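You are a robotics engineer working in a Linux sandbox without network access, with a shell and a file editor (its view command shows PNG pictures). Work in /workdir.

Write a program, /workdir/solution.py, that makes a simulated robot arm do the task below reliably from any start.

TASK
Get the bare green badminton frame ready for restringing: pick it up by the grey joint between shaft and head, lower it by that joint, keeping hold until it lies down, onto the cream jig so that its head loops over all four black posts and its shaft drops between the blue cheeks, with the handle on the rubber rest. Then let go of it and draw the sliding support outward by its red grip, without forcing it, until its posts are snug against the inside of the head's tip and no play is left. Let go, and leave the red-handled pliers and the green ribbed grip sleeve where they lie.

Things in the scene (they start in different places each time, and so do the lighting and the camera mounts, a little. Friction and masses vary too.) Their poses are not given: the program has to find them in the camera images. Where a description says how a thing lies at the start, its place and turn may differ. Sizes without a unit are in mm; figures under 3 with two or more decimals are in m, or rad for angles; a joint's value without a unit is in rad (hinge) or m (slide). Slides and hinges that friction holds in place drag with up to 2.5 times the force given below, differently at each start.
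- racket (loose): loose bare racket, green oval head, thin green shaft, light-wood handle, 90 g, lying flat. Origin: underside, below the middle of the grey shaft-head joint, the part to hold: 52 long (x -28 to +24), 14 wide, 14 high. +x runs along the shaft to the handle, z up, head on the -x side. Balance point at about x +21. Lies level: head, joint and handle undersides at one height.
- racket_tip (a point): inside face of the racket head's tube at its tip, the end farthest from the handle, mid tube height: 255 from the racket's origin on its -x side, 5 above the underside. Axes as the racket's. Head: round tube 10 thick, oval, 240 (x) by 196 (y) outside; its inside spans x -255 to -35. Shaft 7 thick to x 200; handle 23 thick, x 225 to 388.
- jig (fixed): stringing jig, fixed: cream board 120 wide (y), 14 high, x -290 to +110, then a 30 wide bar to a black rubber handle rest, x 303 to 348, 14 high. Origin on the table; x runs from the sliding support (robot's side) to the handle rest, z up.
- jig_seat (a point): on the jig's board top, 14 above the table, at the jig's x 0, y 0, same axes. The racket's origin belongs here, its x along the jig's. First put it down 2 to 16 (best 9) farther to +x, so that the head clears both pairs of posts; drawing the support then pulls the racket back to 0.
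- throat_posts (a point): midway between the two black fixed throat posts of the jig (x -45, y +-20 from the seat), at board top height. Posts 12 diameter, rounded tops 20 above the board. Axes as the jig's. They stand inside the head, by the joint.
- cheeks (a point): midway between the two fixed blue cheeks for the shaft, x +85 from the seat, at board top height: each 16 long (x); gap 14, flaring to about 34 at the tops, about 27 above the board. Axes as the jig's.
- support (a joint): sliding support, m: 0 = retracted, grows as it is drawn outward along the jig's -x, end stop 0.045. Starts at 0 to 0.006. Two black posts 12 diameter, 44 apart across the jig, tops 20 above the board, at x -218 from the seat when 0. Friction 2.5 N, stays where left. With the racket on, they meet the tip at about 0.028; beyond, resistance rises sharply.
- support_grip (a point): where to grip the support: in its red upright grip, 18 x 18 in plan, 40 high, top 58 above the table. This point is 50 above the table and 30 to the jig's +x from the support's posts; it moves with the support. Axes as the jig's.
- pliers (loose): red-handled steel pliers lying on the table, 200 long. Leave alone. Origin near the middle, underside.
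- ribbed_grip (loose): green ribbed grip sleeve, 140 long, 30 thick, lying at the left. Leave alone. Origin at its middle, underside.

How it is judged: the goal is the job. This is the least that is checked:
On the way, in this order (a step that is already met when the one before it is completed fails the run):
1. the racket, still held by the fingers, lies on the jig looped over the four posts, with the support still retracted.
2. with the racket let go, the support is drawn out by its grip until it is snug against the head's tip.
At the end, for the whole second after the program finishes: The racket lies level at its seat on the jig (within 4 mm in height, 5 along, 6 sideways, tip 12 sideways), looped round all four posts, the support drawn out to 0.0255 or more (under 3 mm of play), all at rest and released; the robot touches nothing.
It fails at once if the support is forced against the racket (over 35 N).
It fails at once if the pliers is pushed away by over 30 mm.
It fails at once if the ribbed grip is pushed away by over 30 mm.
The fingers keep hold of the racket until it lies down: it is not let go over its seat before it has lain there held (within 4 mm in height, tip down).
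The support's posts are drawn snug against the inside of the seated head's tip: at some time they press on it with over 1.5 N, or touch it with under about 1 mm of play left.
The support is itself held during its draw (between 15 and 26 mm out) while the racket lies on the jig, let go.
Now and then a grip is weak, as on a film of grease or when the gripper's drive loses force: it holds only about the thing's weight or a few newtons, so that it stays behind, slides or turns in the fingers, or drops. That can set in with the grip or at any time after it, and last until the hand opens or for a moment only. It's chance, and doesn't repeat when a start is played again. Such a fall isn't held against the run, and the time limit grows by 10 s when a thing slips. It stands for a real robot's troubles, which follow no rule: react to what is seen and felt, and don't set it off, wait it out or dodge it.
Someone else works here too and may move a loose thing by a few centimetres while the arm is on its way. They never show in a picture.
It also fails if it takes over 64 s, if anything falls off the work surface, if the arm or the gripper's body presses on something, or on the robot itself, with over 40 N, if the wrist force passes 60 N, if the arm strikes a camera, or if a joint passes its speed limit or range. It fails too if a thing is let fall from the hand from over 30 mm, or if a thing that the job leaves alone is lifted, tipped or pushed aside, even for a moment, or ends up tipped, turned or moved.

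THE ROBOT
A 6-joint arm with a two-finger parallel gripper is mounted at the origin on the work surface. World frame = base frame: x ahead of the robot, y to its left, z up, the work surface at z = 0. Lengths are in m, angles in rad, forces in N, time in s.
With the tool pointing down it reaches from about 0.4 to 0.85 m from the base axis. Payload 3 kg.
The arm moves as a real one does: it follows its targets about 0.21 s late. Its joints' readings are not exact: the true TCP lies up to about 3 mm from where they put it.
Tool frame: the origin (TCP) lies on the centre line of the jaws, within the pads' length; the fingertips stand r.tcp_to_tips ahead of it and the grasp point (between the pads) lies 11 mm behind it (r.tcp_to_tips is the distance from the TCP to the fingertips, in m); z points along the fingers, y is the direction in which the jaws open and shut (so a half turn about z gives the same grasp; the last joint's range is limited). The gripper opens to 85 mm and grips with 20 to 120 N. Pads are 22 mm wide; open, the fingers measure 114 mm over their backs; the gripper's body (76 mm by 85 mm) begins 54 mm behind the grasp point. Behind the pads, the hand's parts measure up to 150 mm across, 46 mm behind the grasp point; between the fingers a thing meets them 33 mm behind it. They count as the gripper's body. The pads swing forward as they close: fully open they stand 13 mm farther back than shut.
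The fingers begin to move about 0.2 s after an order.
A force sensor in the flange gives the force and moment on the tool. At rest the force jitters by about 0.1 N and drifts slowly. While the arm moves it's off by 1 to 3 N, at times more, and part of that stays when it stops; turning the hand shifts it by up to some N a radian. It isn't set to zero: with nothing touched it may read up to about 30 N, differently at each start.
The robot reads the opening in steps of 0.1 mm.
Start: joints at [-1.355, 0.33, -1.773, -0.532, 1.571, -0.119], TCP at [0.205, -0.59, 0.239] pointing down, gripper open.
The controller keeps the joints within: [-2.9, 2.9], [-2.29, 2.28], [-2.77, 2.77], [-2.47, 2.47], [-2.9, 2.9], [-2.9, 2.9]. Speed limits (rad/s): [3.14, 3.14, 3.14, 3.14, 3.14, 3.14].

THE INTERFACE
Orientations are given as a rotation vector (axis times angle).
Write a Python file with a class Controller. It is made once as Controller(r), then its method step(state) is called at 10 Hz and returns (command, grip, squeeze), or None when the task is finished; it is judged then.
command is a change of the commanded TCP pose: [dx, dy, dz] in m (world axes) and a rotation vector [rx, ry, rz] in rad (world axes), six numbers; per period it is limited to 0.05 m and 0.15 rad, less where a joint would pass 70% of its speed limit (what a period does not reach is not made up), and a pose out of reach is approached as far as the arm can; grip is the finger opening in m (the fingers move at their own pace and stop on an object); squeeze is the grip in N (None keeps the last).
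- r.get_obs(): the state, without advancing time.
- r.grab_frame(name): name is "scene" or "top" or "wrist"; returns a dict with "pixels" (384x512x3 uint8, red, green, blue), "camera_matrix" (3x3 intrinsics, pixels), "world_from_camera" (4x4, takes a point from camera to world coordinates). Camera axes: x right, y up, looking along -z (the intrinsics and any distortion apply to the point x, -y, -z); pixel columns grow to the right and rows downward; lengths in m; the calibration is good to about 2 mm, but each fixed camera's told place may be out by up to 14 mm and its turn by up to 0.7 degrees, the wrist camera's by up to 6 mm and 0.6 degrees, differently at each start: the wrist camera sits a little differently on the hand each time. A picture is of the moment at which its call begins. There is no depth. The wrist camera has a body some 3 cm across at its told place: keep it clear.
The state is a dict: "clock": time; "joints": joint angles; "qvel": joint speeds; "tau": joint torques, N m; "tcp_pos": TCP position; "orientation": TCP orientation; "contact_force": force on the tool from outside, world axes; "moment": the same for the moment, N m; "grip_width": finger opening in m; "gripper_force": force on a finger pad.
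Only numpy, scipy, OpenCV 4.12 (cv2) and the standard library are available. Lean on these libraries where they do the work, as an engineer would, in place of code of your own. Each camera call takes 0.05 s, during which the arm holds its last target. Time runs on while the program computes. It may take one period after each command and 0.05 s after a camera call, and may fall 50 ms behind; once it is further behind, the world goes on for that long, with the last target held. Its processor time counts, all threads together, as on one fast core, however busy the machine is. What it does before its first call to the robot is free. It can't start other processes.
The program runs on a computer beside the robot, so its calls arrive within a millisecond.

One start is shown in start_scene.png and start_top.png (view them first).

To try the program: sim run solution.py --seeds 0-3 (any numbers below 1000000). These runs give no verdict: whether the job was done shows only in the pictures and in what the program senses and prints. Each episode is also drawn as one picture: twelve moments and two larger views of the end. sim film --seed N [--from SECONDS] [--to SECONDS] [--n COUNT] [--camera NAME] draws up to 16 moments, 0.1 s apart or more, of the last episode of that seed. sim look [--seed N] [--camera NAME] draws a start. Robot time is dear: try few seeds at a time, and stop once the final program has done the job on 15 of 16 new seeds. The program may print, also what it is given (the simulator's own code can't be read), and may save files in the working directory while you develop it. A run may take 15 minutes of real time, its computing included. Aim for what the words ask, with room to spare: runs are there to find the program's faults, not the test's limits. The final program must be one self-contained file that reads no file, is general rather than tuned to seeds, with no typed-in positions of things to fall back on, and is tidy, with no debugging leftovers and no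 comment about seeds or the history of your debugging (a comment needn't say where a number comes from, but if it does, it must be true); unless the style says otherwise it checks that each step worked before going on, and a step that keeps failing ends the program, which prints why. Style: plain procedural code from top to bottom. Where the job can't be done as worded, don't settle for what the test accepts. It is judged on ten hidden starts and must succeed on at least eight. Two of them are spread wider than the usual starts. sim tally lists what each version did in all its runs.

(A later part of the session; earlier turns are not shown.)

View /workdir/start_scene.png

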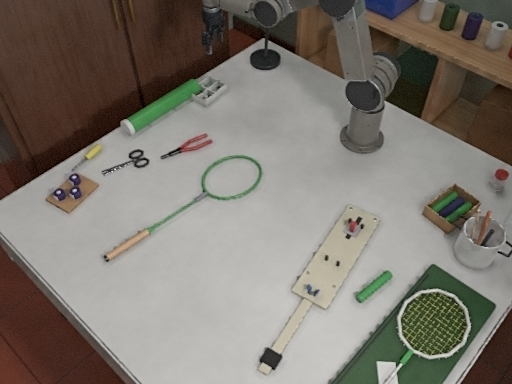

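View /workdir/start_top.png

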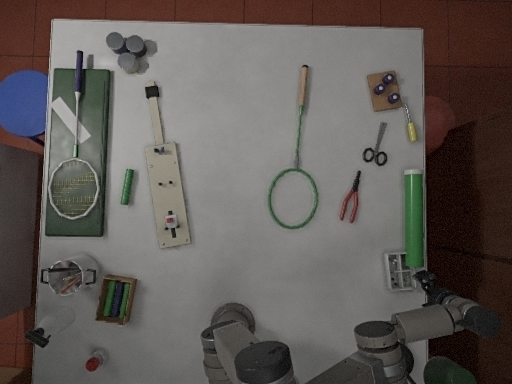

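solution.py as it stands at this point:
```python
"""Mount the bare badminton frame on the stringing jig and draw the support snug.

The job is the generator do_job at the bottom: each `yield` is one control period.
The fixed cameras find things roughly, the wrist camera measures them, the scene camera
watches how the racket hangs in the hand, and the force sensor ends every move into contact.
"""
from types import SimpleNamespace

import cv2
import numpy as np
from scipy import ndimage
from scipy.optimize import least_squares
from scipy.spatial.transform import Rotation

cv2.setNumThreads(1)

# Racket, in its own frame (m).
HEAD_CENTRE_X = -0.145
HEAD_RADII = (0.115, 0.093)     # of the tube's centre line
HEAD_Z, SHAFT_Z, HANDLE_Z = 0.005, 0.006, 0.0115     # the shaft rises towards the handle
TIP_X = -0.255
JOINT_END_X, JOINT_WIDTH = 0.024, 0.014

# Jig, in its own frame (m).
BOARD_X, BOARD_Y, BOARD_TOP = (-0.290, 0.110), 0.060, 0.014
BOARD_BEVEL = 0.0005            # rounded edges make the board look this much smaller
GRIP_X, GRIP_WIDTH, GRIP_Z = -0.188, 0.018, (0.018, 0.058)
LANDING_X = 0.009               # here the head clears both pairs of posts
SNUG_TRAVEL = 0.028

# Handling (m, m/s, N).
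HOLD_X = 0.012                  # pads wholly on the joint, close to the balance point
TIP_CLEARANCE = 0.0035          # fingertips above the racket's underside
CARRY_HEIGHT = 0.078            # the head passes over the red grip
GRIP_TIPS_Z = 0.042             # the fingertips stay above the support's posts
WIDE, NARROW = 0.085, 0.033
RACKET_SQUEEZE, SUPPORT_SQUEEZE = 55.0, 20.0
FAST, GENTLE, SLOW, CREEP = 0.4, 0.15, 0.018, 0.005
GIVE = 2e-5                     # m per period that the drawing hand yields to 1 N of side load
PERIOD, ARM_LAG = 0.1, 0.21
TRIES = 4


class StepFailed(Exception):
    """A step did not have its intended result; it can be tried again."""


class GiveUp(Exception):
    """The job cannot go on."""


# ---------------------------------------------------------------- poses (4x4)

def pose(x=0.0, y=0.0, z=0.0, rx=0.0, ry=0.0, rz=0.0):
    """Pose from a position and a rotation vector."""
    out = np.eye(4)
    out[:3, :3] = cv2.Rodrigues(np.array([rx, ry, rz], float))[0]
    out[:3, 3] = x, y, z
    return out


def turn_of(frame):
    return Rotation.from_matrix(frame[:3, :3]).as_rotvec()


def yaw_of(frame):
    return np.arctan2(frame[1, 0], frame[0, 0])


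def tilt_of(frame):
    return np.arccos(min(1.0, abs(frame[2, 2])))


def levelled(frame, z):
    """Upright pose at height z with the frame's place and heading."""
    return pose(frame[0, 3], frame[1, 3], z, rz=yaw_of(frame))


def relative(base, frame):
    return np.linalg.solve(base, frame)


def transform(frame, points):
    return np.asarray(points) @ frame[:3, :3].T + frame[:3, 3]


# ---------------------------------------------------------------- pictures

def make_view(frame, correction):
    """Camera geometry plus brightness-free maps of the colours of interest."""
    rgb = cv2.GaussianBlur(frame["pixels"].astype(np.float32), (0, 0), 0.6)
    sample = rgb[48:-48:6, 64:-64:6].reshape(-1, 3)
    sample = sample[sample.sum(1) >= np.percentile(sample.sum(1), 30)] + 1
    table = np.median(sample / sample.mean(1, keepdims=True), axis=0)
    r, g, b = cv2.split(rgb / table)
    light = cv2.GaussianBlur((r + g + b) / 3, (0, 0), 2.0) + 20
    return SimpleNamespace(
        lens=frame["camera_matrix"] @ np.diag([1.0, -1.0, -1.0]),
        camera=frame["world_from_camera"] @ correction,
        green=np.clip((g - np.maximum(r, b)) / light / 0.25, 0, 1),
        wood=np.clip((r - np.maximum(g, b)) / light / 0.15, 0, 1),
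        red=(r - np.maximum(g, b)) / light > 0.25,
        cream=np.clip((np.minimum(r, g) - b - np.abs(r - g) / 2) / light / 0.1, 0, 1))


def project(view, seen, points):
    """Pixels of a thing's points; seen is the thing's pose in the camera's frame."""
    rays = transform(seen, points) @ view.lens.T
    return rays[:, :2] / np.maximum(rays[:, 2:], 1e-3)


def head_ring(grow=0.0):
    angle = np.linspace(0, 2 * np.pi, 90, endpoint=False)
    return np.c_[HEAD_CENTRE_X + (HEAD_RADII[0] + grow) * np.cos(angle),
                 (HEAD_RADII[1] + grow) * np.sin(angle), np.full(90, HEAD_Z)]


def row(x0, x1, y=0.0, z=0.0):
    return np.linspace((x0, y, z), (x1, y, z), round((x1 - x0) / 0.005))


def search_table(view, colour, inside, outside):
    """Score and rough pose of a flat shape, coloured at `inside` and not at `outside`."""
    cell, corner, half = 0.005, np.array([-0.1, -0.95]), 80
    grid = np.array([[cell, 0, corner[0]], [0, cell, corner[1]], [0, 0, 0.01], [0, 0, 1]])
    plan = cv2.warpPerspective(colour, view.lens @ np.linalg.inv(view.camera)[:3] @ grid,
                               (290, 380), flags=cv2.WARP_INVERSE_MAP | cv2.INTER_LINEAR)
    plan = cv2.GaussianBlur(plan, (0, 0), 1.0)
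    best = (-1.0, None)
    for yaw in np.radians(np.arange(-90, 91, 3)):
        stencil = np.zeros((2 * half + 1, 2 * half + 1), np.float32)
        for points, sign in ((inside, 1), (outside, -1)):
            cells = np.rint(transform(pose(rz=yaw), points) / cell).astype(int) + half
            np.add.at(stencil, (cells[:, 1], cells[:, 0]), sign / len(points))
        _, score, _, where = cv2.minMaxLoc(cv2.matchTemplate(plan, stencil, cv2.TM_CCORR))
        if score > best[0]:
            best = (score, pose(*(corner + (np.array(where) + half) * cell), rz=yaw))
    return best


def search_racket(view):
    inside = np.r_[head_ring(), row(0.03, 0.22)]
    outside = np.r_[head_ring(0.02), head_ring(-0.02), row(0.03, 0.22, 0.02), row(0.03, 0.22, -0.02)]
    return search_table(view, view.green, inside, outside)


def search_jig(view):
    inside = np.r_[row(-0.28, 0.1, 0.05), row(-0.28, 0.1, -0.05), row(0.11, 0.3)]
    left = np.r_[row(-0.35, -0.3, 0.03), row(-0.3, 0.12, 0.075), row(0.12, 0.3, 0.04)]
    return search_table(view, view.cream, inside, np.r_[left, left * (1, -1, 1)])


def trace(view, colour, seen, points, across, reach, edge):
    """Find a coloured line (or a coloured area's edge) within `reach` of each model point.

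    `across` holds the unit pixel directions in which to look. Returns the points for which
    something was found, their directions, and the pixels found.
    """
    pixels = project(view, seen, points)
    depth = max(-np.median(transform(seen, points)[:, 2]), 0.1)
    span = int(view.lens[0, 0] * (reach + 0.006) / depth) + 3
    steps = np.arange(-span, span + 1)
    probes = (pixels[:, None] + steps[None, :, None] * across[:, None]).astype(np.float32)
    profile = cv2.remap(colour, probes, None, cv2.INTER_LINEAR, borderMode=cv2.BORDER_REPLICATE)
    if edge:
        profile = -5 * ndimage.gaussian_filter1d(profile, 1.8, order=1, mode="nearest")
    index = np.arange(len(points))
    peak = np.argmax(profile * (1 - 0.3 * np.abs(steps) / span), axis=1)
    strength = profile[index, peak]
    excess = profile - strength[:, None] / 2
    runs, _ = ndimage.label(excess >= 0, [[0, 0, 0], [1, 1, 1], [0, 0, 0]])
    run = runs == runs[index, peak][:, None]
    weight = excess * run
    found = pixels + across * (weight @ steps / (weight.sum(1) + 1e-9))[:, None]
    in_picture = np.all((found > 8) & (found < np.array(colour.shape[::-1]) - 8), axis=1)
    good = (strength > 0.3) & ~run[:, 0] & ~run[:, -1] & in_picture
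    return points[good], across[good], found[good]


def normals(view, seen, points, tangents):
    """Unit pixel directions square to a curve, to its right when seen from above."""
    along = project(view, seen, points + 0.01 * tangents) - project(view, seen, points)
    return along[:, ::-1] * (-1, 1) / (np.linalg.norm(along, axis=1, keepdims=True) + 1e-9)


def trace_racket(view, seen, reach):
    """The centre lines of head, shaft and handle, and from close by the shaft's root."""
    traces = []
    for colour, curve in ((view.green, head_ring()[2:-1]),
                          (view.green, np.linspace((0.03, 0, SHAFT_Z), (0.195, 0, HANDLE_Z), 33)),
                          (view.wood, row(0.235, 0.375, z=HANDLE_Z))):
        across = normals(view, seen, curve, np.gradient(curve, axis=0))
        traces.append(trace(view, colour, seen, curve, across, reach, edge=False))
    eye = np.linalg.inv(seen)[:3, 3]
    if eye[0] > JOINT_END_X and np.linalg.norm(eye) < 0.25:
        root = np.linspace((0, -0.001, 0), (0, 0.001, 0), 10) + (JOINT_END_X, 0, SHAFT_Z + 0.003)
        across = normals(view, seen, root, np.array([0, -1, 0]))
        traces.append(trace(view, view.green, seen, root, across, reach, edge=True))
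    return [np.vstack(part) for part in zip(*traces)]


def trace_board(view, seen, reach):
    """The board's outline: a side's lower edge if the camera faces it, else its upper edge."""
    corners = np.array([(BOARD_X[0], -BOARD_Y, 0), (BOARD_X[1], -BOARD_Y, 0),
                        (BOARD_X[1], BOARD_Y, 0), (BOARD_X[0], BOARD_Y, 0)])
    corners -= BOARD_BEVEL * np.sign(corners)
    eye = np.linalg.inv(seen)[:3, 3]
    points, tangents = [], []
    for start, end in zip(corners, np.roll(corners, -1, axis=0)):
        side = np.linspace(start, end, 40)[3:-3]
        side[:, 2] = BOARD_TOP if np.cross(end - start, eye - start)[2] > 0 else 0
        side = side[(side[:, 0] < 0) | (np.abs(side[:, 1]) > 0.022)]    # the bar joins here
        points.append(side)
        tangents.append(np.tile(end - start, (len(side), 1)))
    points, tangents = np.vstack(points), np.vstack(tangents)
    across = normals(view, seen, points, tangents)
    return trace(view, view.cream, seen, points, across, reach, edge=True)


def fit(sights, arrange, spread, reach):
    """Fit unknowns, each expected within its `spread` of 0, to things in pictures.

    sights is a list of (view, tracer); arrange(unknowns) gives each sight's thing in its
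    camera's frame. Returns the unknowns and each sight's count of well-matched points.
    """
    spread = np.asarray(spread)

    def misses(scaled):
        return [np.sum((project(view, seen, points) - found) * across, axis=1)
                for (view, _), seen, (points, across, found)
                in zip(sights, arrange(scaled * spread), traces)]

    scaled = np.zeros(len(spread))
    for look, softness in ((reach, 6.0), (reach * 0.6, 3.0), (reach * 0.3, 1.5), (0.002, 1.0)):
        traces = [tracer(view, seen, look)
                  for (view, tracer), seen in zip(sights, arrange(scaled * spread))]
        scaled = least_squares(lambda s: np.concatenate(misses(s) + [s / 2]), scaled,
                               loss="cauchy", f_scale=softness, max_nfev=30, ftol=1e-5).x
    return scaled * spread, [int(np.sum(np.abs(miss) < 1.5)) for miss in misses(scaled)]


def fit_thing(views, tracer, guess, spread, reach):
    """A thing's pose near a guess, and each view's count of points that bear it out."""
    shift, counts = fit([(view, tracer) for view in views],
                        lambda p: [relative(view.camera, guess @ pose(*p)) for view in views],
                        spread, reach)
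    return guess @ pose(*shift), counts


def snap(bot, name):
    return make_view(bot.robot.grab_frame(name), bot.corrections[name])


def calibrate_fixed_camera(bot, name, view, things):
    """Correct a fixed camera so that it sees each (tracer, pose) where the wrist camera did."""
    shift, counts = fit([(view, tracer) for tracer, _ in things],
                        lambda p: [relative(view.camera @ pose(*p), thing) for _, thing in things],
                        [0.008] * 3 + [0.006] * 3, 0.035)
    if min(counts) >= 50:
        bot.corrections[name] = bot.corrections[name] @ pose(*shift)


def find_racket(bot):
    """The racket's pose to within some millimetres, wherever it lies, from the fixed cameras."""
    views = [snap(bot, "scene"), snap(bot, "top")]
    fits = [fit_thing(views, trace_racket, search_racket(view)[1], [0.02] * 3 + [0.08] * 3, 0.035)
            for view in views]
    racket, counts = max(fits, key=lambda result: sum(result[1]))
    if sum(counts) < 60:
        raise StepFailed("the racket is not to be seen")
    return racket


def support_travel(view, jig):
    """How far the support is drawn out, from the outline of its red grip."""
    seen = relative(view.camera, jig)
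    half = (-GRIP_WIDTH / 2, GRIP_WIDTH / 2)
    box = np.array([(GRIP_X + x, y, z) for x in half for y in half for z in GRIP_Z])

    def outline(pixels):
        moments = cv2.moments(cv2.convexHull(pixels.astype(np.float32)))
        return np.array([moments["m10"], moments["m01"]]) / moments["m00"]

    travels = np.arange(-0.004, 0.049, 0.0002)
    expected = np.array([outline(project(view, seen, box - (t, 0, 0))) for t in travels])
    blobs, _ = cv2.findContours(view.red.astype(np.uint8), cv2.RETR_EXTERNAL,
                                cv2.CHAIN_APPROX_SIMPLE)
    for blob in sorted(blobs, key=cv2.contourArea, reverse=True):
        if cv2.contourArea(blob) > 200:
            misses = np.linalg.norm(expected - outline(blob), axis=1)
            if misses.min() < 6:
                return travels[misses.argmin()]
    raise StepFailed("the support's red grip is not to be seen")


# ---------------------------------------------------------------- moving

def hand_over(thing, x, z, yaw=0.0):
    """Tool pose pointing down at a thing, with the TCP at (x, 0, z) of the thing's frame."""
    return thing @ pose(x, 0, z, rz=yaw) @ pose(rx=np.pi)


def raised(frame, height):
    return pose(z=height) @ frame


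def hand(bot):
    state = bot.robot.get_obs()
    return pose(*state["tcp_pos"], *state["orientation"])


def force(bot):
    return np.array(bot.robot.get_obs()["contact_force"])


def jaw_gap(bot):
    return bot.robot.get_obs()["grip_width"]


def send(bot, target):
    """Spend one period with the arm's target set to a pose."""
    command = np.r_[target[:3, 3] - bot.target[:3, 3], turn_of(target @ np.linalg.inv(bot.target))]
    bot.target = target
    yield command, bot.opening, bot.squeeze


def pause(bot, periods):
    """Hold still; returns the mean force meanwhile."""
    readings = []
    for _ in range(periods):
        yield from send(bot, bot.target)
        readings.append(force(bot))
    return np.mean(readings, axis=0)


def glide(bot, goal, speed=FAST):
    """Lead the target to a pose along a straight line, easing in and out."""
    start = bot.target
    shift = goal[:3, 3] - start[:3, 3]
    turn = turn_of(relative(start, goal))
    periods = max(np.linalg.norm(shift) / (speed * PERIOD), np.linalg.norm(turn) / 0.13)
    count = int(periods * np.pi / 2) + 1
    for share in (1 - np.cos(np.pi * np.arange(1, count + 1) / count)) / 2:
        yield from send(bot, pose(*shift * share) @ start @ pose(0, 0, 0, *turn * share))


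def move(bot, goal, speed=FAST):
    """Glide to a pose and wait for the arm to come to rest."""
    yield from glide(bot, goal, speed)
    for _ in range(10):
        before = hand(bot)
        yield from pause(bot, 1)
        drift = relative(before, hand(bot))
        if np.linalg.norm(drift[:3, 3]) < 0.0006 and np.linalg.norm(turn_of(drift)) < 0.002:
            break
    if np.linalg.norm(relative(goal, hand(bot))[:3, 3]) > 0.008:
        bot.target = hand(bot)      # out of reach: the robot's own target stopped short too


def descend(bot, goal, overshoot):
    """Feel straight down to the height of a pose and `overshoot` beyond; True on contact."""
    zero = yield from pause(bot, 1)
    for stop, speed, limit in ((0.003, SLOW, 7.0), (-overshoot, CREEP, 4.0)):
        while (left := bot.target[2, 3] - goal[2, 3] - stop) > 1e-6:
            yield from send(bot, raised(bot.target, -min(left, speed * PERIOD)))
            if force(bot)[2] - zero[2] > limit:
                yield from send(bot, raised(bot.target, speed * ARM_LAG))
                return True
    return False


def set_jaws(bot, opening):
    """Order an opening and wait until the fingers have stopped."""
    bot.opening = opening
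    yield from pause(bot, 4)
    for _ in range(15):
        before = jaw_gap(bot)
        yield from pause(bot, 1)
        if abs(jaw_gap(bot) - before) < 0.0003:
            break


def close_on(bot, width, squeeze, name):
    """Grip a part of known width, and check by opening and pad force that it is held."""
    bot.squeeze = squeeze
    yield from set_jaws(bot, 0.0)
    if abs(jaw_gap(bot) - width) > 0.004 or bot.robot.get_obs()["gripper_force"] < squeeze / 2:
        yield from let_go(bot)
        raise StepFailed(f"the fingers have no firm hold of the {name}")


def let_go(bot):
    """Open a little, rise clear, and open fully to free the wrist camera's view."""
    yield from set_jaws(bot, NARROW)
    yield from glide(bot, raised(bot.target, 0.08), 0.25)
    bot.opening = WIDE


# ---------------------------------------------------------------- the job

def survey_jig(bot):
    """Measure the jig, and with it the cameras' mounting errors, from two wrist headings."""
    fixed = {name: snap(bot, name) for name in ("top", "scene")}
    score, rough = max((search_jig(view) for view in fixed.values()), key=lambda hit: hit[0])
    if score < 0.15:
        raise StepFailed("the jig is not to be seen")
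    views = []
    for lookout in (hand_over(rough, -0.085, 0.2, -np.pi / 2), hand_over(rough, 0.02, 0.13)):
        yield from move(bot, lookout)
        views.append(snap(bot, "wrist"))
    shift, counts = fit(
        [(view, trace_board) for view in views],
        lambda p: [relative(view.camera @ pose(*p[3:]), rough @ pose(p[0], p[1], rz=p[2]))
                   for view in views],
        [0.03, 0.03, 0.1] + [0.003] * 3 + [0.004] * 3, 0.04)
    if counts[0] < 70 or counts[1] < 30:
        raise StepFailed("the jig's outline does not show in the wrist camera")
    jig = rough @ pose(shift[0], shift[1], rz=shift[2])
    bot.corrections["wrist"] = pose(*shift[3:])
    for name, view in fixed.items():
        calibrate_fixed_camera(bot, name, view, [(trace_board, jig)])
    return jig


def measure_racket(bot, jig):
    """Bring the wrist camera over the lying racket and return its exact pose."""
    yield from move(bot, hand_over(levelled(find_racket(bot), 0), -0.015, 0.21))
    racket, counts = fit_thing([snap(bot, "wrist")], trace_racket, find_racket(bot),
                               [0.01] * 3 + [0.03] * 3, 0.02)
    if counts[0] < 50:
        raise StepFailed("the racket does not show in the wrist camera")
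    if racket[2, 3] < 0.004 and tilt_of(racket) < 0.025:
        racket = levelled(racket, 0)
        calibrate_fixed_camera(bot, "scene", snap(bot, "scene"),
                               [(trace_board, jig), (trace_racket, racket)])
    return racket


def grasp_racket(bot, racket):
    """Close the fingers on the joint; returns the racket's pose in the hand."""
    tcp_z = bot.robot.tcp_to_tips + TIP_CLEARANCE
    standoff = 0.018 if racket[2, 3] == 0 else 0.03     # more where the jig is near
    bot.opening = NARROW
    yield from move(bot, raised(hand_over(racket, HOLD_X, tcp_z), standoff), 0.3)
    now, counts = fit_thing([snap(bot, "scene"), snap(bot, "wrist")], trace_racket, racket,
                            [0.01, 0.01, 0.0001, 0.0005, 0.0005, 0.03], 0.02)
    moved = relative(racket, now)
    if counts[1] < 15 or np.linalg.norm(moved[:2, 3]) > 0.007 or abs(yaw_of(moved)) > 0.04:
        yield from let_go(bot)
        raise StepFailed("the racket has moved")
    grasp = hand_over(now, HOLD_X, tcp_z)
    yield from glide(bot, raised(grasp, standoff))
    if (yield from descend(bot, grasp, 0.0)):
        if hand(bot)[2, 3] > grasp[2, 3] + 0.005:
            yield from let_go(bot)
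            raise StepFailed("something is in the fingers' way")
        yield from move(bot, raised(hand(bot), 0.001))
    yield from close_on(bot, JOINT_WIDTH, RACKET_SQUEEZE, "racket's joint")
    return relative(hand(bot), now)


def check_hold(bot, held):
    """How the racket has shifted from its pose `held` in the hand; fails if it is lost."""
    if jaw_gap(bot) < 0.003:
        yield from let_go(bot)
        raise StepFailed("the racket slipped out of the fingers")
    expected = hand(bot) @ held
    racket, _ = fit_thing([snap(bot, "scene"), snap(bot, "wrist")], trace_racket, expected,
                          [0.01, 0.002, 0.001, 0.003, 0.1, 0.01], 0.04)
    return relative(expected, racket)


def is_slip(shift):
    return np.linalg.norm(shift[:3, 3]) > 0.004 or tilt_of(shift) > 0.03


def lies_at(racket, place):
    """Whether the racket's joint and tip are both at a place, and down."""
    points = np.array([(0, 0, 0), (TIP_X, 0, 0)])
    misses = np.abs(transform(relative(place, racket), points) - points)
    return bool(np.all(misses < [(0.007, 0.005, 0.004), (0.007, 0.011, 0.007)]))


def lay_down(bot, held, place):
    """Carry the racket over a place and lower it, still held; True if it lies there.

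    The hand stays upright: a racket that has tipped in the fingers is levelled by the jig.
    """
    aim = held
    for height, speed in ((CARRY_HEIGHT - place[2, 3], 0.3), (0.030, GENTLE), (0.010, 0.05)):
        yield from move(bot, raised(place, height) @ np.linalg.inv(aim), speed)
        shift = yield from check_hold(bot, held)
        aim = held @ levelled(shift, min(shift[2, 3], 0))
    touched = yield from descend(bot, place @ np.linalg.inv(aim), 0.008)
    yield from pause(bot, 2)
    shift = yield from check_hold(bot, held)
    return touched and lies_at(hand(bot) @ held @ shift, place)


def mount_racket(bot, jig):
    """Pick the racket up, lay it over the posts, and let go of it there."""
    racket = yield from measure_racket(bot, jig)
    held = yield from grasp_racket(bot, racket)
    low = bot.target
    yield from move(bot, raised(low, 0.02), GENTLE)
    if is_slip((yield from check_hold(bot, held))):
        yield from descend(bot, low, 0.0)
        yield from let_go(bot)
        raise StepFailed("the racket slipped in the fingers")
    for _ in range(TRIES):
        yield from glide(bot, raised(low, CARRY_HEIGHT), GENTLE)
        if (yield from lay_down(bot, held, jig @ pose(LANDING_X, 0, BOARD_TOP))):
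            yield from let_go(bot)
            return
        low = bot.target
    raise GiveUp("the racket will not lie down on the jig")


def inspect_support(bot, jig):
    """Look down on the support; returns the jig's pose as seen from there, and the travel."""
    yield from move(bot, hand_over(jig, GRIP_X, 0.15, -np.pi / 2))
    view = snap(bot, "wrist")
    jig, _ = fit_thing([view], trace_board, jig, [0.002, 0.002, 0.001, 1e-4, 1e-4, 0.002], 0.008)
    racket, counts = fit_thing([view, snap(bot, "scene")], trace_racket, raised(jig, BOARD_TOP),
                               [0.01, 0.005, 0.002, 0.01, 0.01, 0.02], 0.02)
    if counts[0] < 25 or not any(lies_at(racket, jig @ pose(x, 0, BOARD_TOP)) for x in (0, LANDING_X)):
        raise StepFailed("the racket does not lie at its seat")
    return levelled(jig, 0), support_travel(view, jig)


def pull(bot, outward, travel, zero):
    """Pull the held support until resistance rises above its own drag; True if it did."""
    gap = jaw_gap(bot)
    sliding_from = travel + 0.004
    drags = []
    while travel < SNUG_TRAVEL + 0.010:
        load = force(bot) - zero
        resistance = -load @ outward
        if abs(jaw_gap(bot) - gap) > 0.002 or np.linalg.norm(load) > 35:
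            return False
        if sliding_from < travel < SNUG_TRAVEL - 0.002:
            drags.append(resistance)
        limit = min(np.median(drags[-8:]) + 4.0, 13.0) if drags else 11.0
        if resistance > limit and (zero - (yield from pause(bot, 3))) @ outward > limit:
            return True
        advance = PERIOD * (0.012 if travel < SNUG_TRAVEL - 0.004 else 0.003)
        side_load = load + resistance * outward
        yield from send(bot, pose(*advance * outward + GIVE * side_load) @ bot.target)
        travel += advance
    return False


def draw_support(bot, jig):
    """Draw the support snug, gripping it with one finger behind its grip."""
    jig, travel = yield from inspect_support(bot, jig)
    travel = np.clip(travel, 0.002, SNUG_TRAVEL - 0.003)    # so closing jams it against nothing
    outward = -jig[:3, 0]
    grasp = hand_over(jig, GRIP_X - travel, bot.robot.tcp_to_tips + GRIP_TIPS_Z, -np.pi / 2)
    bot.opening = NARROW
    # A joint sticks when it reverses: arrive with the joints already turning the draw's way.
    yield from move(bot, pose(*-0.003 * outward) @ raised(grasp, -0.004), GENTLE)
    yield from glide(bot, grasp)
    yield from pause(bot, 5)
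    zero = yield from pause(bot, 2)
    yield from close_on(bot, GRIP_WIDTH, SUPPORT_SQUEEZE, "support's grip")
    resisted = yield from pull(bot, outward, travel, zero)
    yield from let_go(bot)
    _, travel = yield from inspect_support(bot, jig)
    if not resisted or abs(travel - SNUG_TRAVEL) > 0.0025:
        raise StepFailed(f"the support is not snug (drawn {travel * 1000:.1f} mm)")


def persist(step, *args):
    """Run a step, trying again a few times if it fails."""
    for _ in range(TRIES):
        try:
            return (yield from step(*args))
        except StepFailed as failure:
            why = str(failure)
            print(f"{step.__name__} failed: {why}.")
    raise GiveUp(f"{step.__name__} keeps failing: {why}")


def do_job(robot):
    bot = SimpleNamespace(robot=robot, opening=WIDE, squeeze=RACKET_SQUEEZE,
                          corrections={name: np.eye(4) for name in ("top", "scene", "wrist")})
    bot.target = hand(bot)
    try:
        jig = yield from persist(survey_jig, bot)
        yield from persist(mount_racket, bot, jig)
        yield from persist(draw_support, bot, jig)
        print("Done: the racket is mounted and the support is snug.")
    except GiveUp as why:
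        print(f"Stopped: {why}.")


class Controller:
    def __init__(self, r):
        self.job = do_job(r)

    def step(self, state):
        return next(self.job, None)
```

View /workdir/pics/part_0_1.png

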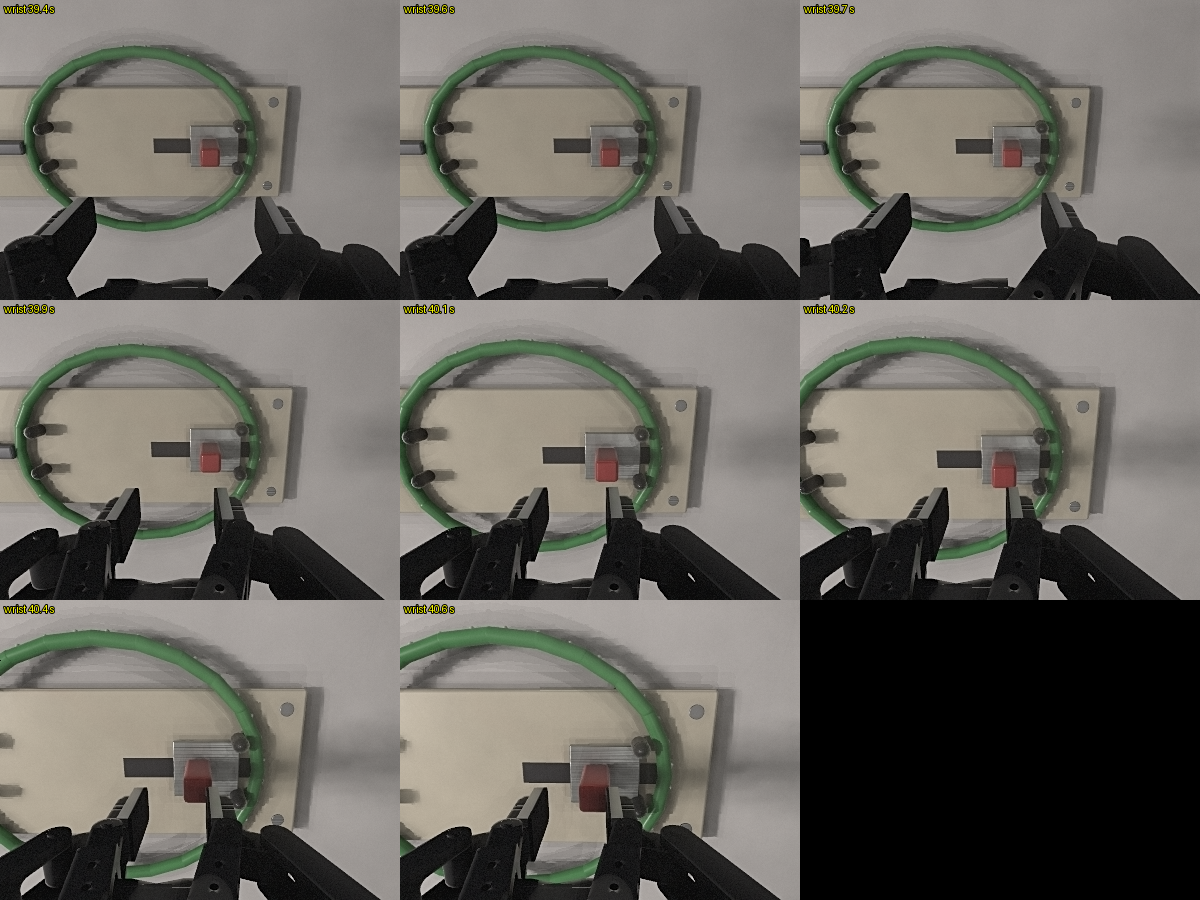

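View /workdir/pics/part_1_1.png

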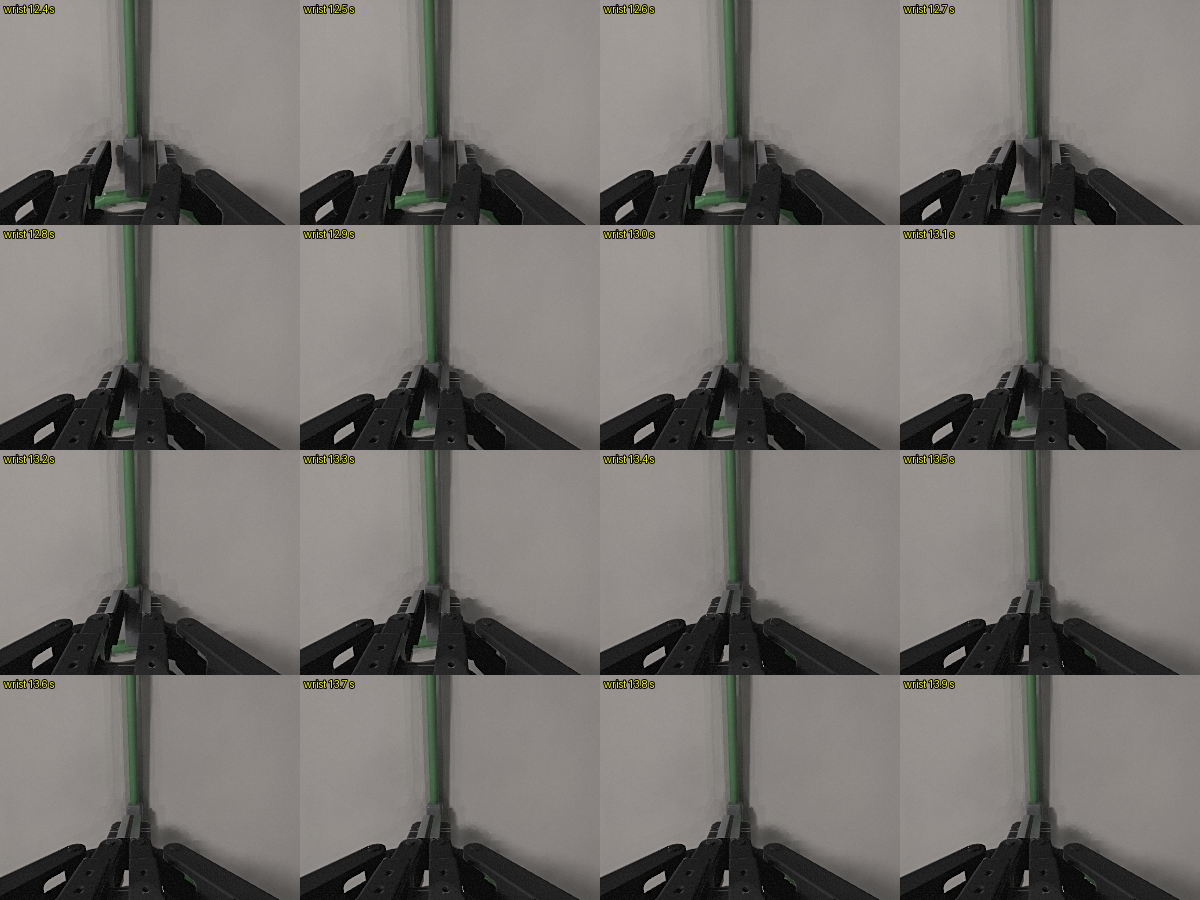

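```bash
cd /workdir; python3 - <<'E'
import sys,pickle;sys.path.insert(0,'.')
from solution import *
np.set_printoptions(precision=3,suppress=True,linewidth=200)
J,F,S=pickle.load(open('dev/log_626_144.pkl','rb'))
q=np.array([s[0]['joints'] for s in S]);p=np.array([s[0]['tcp_pos'] for s in S])
r=p[:,0]*np.cos(q[:,0])+p[:,1]*np.sin(q[:,0]);print('lateral',np.median(-p[:,0]*np.sin(q[:,0])+p[:,1]*np.cos(q[:,0])))
B=lambda q:np.c_[np.ones(len(q)),np.exp(-1j*q[:,0]),np.exp(-1j*(q[:,0]-q[:,1])),np.exp(-1j*(q[:,0]-q[:,1]+q[:,2]))]
c,*_=np.linalg.lstsq(B(q[:,1:4]),r+1j*p[:,2],rcond=None);print(c,np.abs(B(q[:,1:4])@c-r-1j*p[:,2]).max())
def fk(x):
    w=(B(x[None])@c)[0];return np.array([w.real,w.imag,x[0]-x[1]+x[2]])
for R in(.38,.40,.42,.44,.47,.5,.55,.6):
    x=least_squares(lambda x:fk(x)-(R,.05,np.pi/2),[.57,-2.46,-1.46]).x
    Jm=np.array([(fk(x+e*1e-6)-fk(x))/1e-6 for e in np.eye(3)]).T;Ji=np.linalg.inv(Jm)
    o=[]
    for L in(1e9,.25,.2,.17,.14):
        dq=Ji@(0,1,-1/L);dq[0]=0;o.append((Jm@dq)[1])
    print(R,x,'shoulder/mm inward',-Ji[0,0].round(2),'z gain stuck',np.array(o))
E
```

```text
lateral 0.07403366262793294
[ 0.   +0.276j -0.   +0.362j  0.   +0.315j  0.219+0.232j] 5.686053504992951e-07
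0.38 [ 0.57  -2.722 -1.722] shoulder/mm inward 1.02 z gain stuck [-1.551  1.157  1.833  2.431  3.284]
0.4 [ 0.556 -2.659 -1.644] shoulder/mm inward 0.44 z gain stuck [-1.374  0.982  1.571  2.091  2.833]
0.42 [ 0.552 -2.595 -1.576] shoulder/mm inward 0.03 z gain stuck [-1.234  0.85   1.371  1.83   2.487]
0.44 [ 0.554 -2.532 -1.515] shoulder/mm inward -0.27 z gain stuck [-1.119  0.744  1.21   1.621  2.208]
0.47 [ 0.567 -2.436 -1.432] shoulder/mm inward -0.59 z gain stuck [-0.983  0.615  1.015  1.367  1.871]
0.5 [ 0.589 -2.338 -1.356] shoulder/mm inward -0.82 z gain stuck [-0.876  0.507  0.853  1.158  1.594]
0.55 [ 0.637 -2.172 -1.238] shoulder/mm inward -1.09 z gain stuck [-0.742  0.348  0.62   0.861  1.204]
0.6 [ 0.697 -1.999 -1.125] shoulder/mm inward -1.31 z gain stuck [-0.645  0.194  0.404  0.589  0.853]
```

```bash
cd /workdir; python3 - <<'E'
s=open('solution.py').read()
def rep(a,b):
    global s
    assert s.count(a)==1,a
    s=s.replace(a,b)
rep('''        scaled = least_squares(lambda s: np.concatenate(misses(s) + [s / 2]), scaled,
                               loss="cauchy", f_scale=softness, max_nfev=30, ftol=1e-5).x
''','''        scaled = least_squares(residuals, scaled, args=(softness,), max_nfev=20, ftol=1e-4).x
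''')
rep('''    scaled = np.zeros(len(spread))
''','''    def residuals(scaled, softness):
        """Pixel misses, flattened so that hidden stretches cannot pull, and the expectations."""
        return np.r_[softness * np.arctan(np.concatenate(misses(scaled)) / softness), scaled / 2]

    scaled = np.zeros(len(spread))
''')
rep("((reach, 6.0), (reach * 0.6, 3.0), (reach * 0.3, 1.5), (0.002, 1.0))","((reach, 15.0), (reach * 0.6, 5.0), (reach * 0.3, 2.0), (0.002, 1.0))")
rep('''GIVE = 2e-5                     # m per period that the drawing hand yields to 1 N of side load
''','''GIVE = 1.5e-5                   # m per period that the drawing hand yields to 1 N of side load
SWING_ARM = 0.2                 # swinging about a point this far behind it spares the shoulder
''')
rep('''def send(bot''','''def closed_on_nothing(bot):
    return bot.opening == 0 and jaw_gap(bot) < 0.003


def send(bot''')
rep('''easing in and out."""''','''easing in and out.

    It stops short if the load is lost, so as not to come down on top of it.
    """''')
rep('''        yield from send(bot, pose(*shift * share)''','''        if closed_on_nothing(bot):
            lead = np.clip(hand(bot)[2, 3] - bot.target[2, 3], 0, 0.04)
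            yield from send(bot, raised(bot.target, lead))
            return
        yield from send(bot, pose(*shift * share)''')
rep("relative(goal, hand(bot))[:3, 3]) > 0.008","relative(bot.target, hand(bot))[:3, 3]) > 0.008")
rep("    if jaw_gap(bot) < 0.003:\n","    if closed_on_nothing(bot):\n")
rep("(CARRY_HEIGHT - place[2, 3], 0.3)","(CARRY_HEIGHT - BOARD_TOP, 0.3)")
rep("LANDING_X = 0.009","LANDING_X = 0.008")
a=s.index("    low = bot.target\n    yield from move(bot, raised(low");b=s.index("def inspect_support")
s=s[:a]+'''    grasp = bot.target
    yield from move(bot, raised(grasp, 0.02), GENTLE)
    if is_slip((yield from check_hold(bot, held))):
        yield from descend(bot, grasp, 0.0)
        yield from let_go(bot)
        raise StepFailed("the racket slipped in the fingers")
    yield from glide(bot, raised(grasp, CARRY_HEIGHT), GENTLE)
    for _ in range(2):
        seated, slipped = yield from lay_down(bot, held, jig @ pose(LANDING_X, 0, BOARD_TOP))
        if seated:
            yield from let_go(bot)
            return
        yield from glide(bot, raised(bot.target, CARRY_HEIGHT), GENTLE)
        if slipped:
            break
    yield from lay_down(bot, held, racket)      # back where it came from, for a fresh grip
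    yield from let_go(bot)
    raise StepFailed("the racket did not lie down on the jig")


'''+s[b:]
rep('''lower it, still held; True if it lies there.

''','''lower it, keeping hold.

    Returns whether it lies there and whether it has slipped in the fingers.
''')
rep("held @ shift, place)\n","held @ shift, place), is_slip(shift)\n")
rep("> 0.004 or tilt_of(shift) > 0.03","> 0.004 or np.linalg.norm(turn_of(shift)) > 0.03")
rep('''        side_load = load + resistance * outward
        yield from send(bot, pose(*advance * outward + GIVE * side_load) @ bot.target)
''','''        give = GIVE * (load + resistance * outward)
        yield from send(bot, pose(*advance * outward) @ swung(bot.target, give))
''')
rep('''def pull(bot''','''def swung(target, give):
    """The target shifted by `give`, its vertical part as a swing from wrist and elbow.

    The shoulder sticks over small moves, and a plain vertical shift would then act backwards.
    """
    away = np.r_[target[:2, 3], 0] / np.linalg.norm(target[:2, 3])
    swing = np.cross(away, (0, 0, give[2])) / SWING_ARM
    return pose(*give) @ target @ pose(0, 0, 0, *swing @ target[:3, :3])


def pull(bot''')
rep("np.linalg.norm(load) > 35","np.linalg.norm(load) > 32")
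rep('''    yield from move(bot, pose(*-0.003 * outward) @ raised(grasp, -0.004), GENTLE)
''','''    run_up = pose(*-0.003 * outward) @ raised(grasp, -0.004)
    yield from move(bot, raised(run_up, 0.03), 0.3)
    yield from move(bot, run_up, 0.08)
''')
open('solution.py','w').write(s)
E
cat solution.py dev/hooks.py > dev/dbg.py; sim run dev/dbg.py --seeds 0-2
```

```text
seed 0: ran (35.44 s, 0.64 s of it while the program computed)
  peaks (forces smoothed over 0.04 s; joint_speed as a share of its limit): {'wrist_N': 18.62, 'joint_speed': 0.44}
  printed:
    6.7 jig [577.49 190.89   0.     0.     0.    -8.15] wrist [-3.57  1.96  1.42  0.19 -0.51 -0.2 ]
    9.3 measure_racket racket J [ 134.82 -337.23   -0.75   -0.16    0.01    8.98] d [ 0.04 -1.08  0.35 -1.3   0.54 -0.15] [96]
    11.1 grasp_racket racket J [ 134.6  -336.19    0.17    0.01   -0.02    8.97] d [-0.05  1.07  0.17  0.   -0.02 -0.01] [122, 31]
    12.8 descend False dz 1.6 gap 33.0
    14.2 check_hold racket J [ 135.76 -336.68   21.09    0.     -0.48    9.29] d [ 0.88 -0.3   1.14  0.04 -0.45  0.32] [125, 26]
    17.4 check_hold racket J [ 8.85 -0.81 80.34 -0.04 -0.8   0.28] d [ 0.71 -0.41  0.39 -0.07 -0.63  0.28] [122, 27]
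    18.4 check_hold racket J [ 8.34 -0.27 45.08  0.05 -0.8   0.1 ] d [ 0.44 -0.58 -0.03  0.05 -0.67  0.38] [119, 27]
    19.5 check_hold racket J [ 7.07 -1.1  23.29 -0.03 -0.76  0.18] d [ 0.7  -0.91 -0.63  0.05 -0.83  0.56] [125, 27]
    21.2 descend True dz -0.3 gap 12.0
    21.5 check_hold racket J [ 9.26 -0.08 14.03  0.09 -0.92  0.05] d [ 0.69 -0.64 -0.22  0.06 -0.69  0.43] [123, 27]
    25.1 inspect_support racket J [11.48  0.65 14.27  0.05 -0.14 -0.45] d [10.73  1.06 -1.63  0.05 -0.14 -0.4 ] [82, 146]
    25.1 travel 3.6
    32.0 pull True med [5.48 1.59 1.63] min [-3.29 -2.45 -9.52] max [15.37  4.23 16.14]
    34.1 inspect_support racket J [-0.45  0.49 14.93 -0.07 -0.31 -0.1 ] d [-1.    0.81 -0.43 -0.07 -0.31 -0.04] [78, 143]
    34.1 travel 28.4
    Done: the racket is mounted and the support is snug.
seed 1: ran (41.39 s, 0.59 s of it while the program computed)
  peaks (forces smoothed over 0.04 s; joint_speed as a share of its limit): {'wrist_N': 34.33, 'joint_speed': 0.4}
  printed:
    6.3 jig [650.65 101.01   0.     0.     0.    10.64] wrist [ 4.16  2.23  2.63 -0.02  0.06  0.05]
    9.1 measure_racket racket J [-116.83 -375.29   -0.46   -0.02    0.31  -36.27] d [-3.62 -1.99 -2.03 -1.01  0.51 -0.24] [88]
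    10.8 grasp_racket racket J [-116.27 -375.44    0.09    0.01   -0.01  -36.24] d [ 0.54  0.21  0.09  0.01 -0.01  0.03] [148, 31]
    12.5 descend False dz 1.6 gap 33.0
    13.9 check_hold racket J [-115.83 -376.     20.51    0.17   -0.22  -36.04] d [ 0.41 -0.14  0.66  0.22 -0.13  0.13] [148, 27]
    17.3 check_hold racket J [ 8.71 -1.44 78.96 -0.01 -0.89  0.23] d [ 0.84 -0.64  0.33  0.06 -0.82  0.26] [100, 28]
    18.3 check_hold racket J [ 8.13 -0.67 45.35 -0.03 -0.59  0.07] d [ 0.62 -0.81  0.32  0.04 -0.49  0.29] [97, 27]
    19.4 check_hold racket J [ 7.11 -0.1  23.83  0.12 -0.58 -0.04] d [ 0.86 -0.73 -0.11  0.1  -0.64  0.26] [96, 27]
    21.0 descend True dz -0.0 gap 12.0
    21.3 check_hold racket J [ 9.1   0.32 14.35  0.04 -0.75 -0.05] d [ 0.98 -0.69  0.32  0.05 -0.55  0.2 ] [94, 28]
    24.9 inspect_support racket J [10.26  0.69 14.52  0.47 -0.1  -0.34] d [10.59  0.74 -0.16  0.47 -0.1  -0.35] [82, 136]
    24.9 travel 2.4
    30.6 pull False med [ 3.41 -0.77  2.85] min [ -0.99  -9.04 -33.52] max [ 4.04  0.76 15.73]
    32.7 inspect_support racket J [ 2.38  0.55 15.19  0.18 -0.22 -0.09] d [ 2.9   0.56  0.94  0.18 -0.22 -0.13] [78, 135]
    32.7 travel 24.2
    draw_support failed: the support is not snug (drawn 24.2 mm).
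    33.0 inspect_support racket J [ 2.35  0.57 15.24  0.12 -0.24 -0.1 ] d [ 2.67  0.65  0.62  0.12 -0.24 -0.12] [78, 134]
    33.0 travel 24.4
    38.0 pull True med [3.69 0.   3.94] min [ -1.41  -7.56 -15.79] max [21.21  0.54 17.4 ]
    40.1 inspect_support racket J [-0.45  0.6  15.38  0.16 -0.2  -0.08] d [ 0.21  0.25  1.47  0.16 -0.2  -0.11] [75, 135]
    40.1 travel 27.2
    Done: the racket is mounted and the support is snug.
seed 2: ran (47.34 s, 1.34 s of it while the program computed)
  peaks (forces smoothed over 0.04 s; joint_speed as a share of its limit): {'wrist_N': 20.29, 'joint_speed': 0.43}; upsets: ['racket was moved 19 mm at 9.7 s']
  printed:
    6.7 jig [626.61 144.49   0.     0.     0.    -7.06] wrist [-0.05  1.7   4.49  0.15  0.21  0.04]
    9.2 measure_racket racket J [  71.89 -294.39    0.19   -0.15   -0.15    5.  ] d [ 0.33 -1.72 -1.39 -0.95  0.25 -0.32] [97]
    10.9 grasp_racket racket J [  89.   -300.3     0.18    0.01   -0.03    5.09] d [16.53 -7.38  0.18  0.01 -0.03  0.09] [129, 29]
    mount_racket failed: the racket has moved.
    13.8 measure_racket racket J [  89.55 -301.23    0.16   -0.19   -0.17    4.99] d [-0.29 -1.66 -2.34 -0.93  0.37 -0.4 ] [96]
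    15.5 grasp_racket racket J [  88.77 -299.96    0.22    0.01   -0.03    5.03] d [-0.67  1.33  0.22  0.   -0.03  0.04] [134, 32]
    17.2 descend False dz 1.2 gap 33.0
    mount_racket failed: the racket slipped out of the fingers.
    21.4 measure_racket racket J [  89.82 -302.11   -0.03   -0.18   -0.14    4.7 ] d [-0.18 -1.57 -2.24 -0.93  0.33 -0.33] [96]
    23.2 grasp_racket racket J [  89.05 -300.9     0.22    0.01   -0.03    4.75] d [-0.66  1.27  0.22  0.   -0.03  0.05] [133, 32]
    24.9 descend False dz 1.1 gap 33.0
    26.3 check_hold racket J [  91.49 -302.06   22.68    0.07   -0.57    4.82] d [ 1.14 -0.99  1.93  0.08 -0.42  0.07] [132, 26]
    29.4 check_hold racket J [ 8.87 -1.16 80.68  0.01 -0.53  0.03] d [ 0.92 -0.97  1.   -0.04 -0.42  0.04] [123, 27]
    30.5 check_hold racket J [ 8.05 -0.28 45.25  0.09 -0.65  0.19] d [ 0.59 -1.29  0.33  0.05 -0.55  0.23] [116, 27]
    31.6 check_hold racket J [ 6.96 -0.96 23.62 -0.03 -0.5  -0.08] d [ 0.93 -1.39 -0.02  0.04 -0.6   0.16] [104, 27]
    33.1 descend True dz 0.3 gap 12.0
    33.4 check_hold racket J [ 8.78  0.34 14.27  0.1  -0.64 -0.14] d [ 0.82 -1.18 -0.04  0.11 -0.46  0.04] [105, 26]
    37.0 inspect_support racket J [10.92  0.65 14.41  0.04 -0.1  -0.46] d [10.58  0.84 -0.07  0.04 -0.1  -0.55] [82, 125]
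    37.0 travel 1.2
    43.9 pull True med [ 4.39 -2.72 -2.98] min [  2.61  -7.77 -14.51] max [14.16  1.78 18.88]
    46.0 inspect_support racket J [-0.22  0.1  14.98 -0.13 -0.24 -0.01] d [-0.91  0.74 -0.72 -0.13 -0.24 -0.09] [77, 123]
    46.0 travel 28.0
    Done: the racket is mounted and the support is snug.
seed 0 drawn, picture: /workdir/pics/film_10_0.png
seed 1 drawn, picture: /workdir/pics/film_10_1.png
seed 2 drawn, picture: /workdir/pics/film_10_2.png
3 run
```

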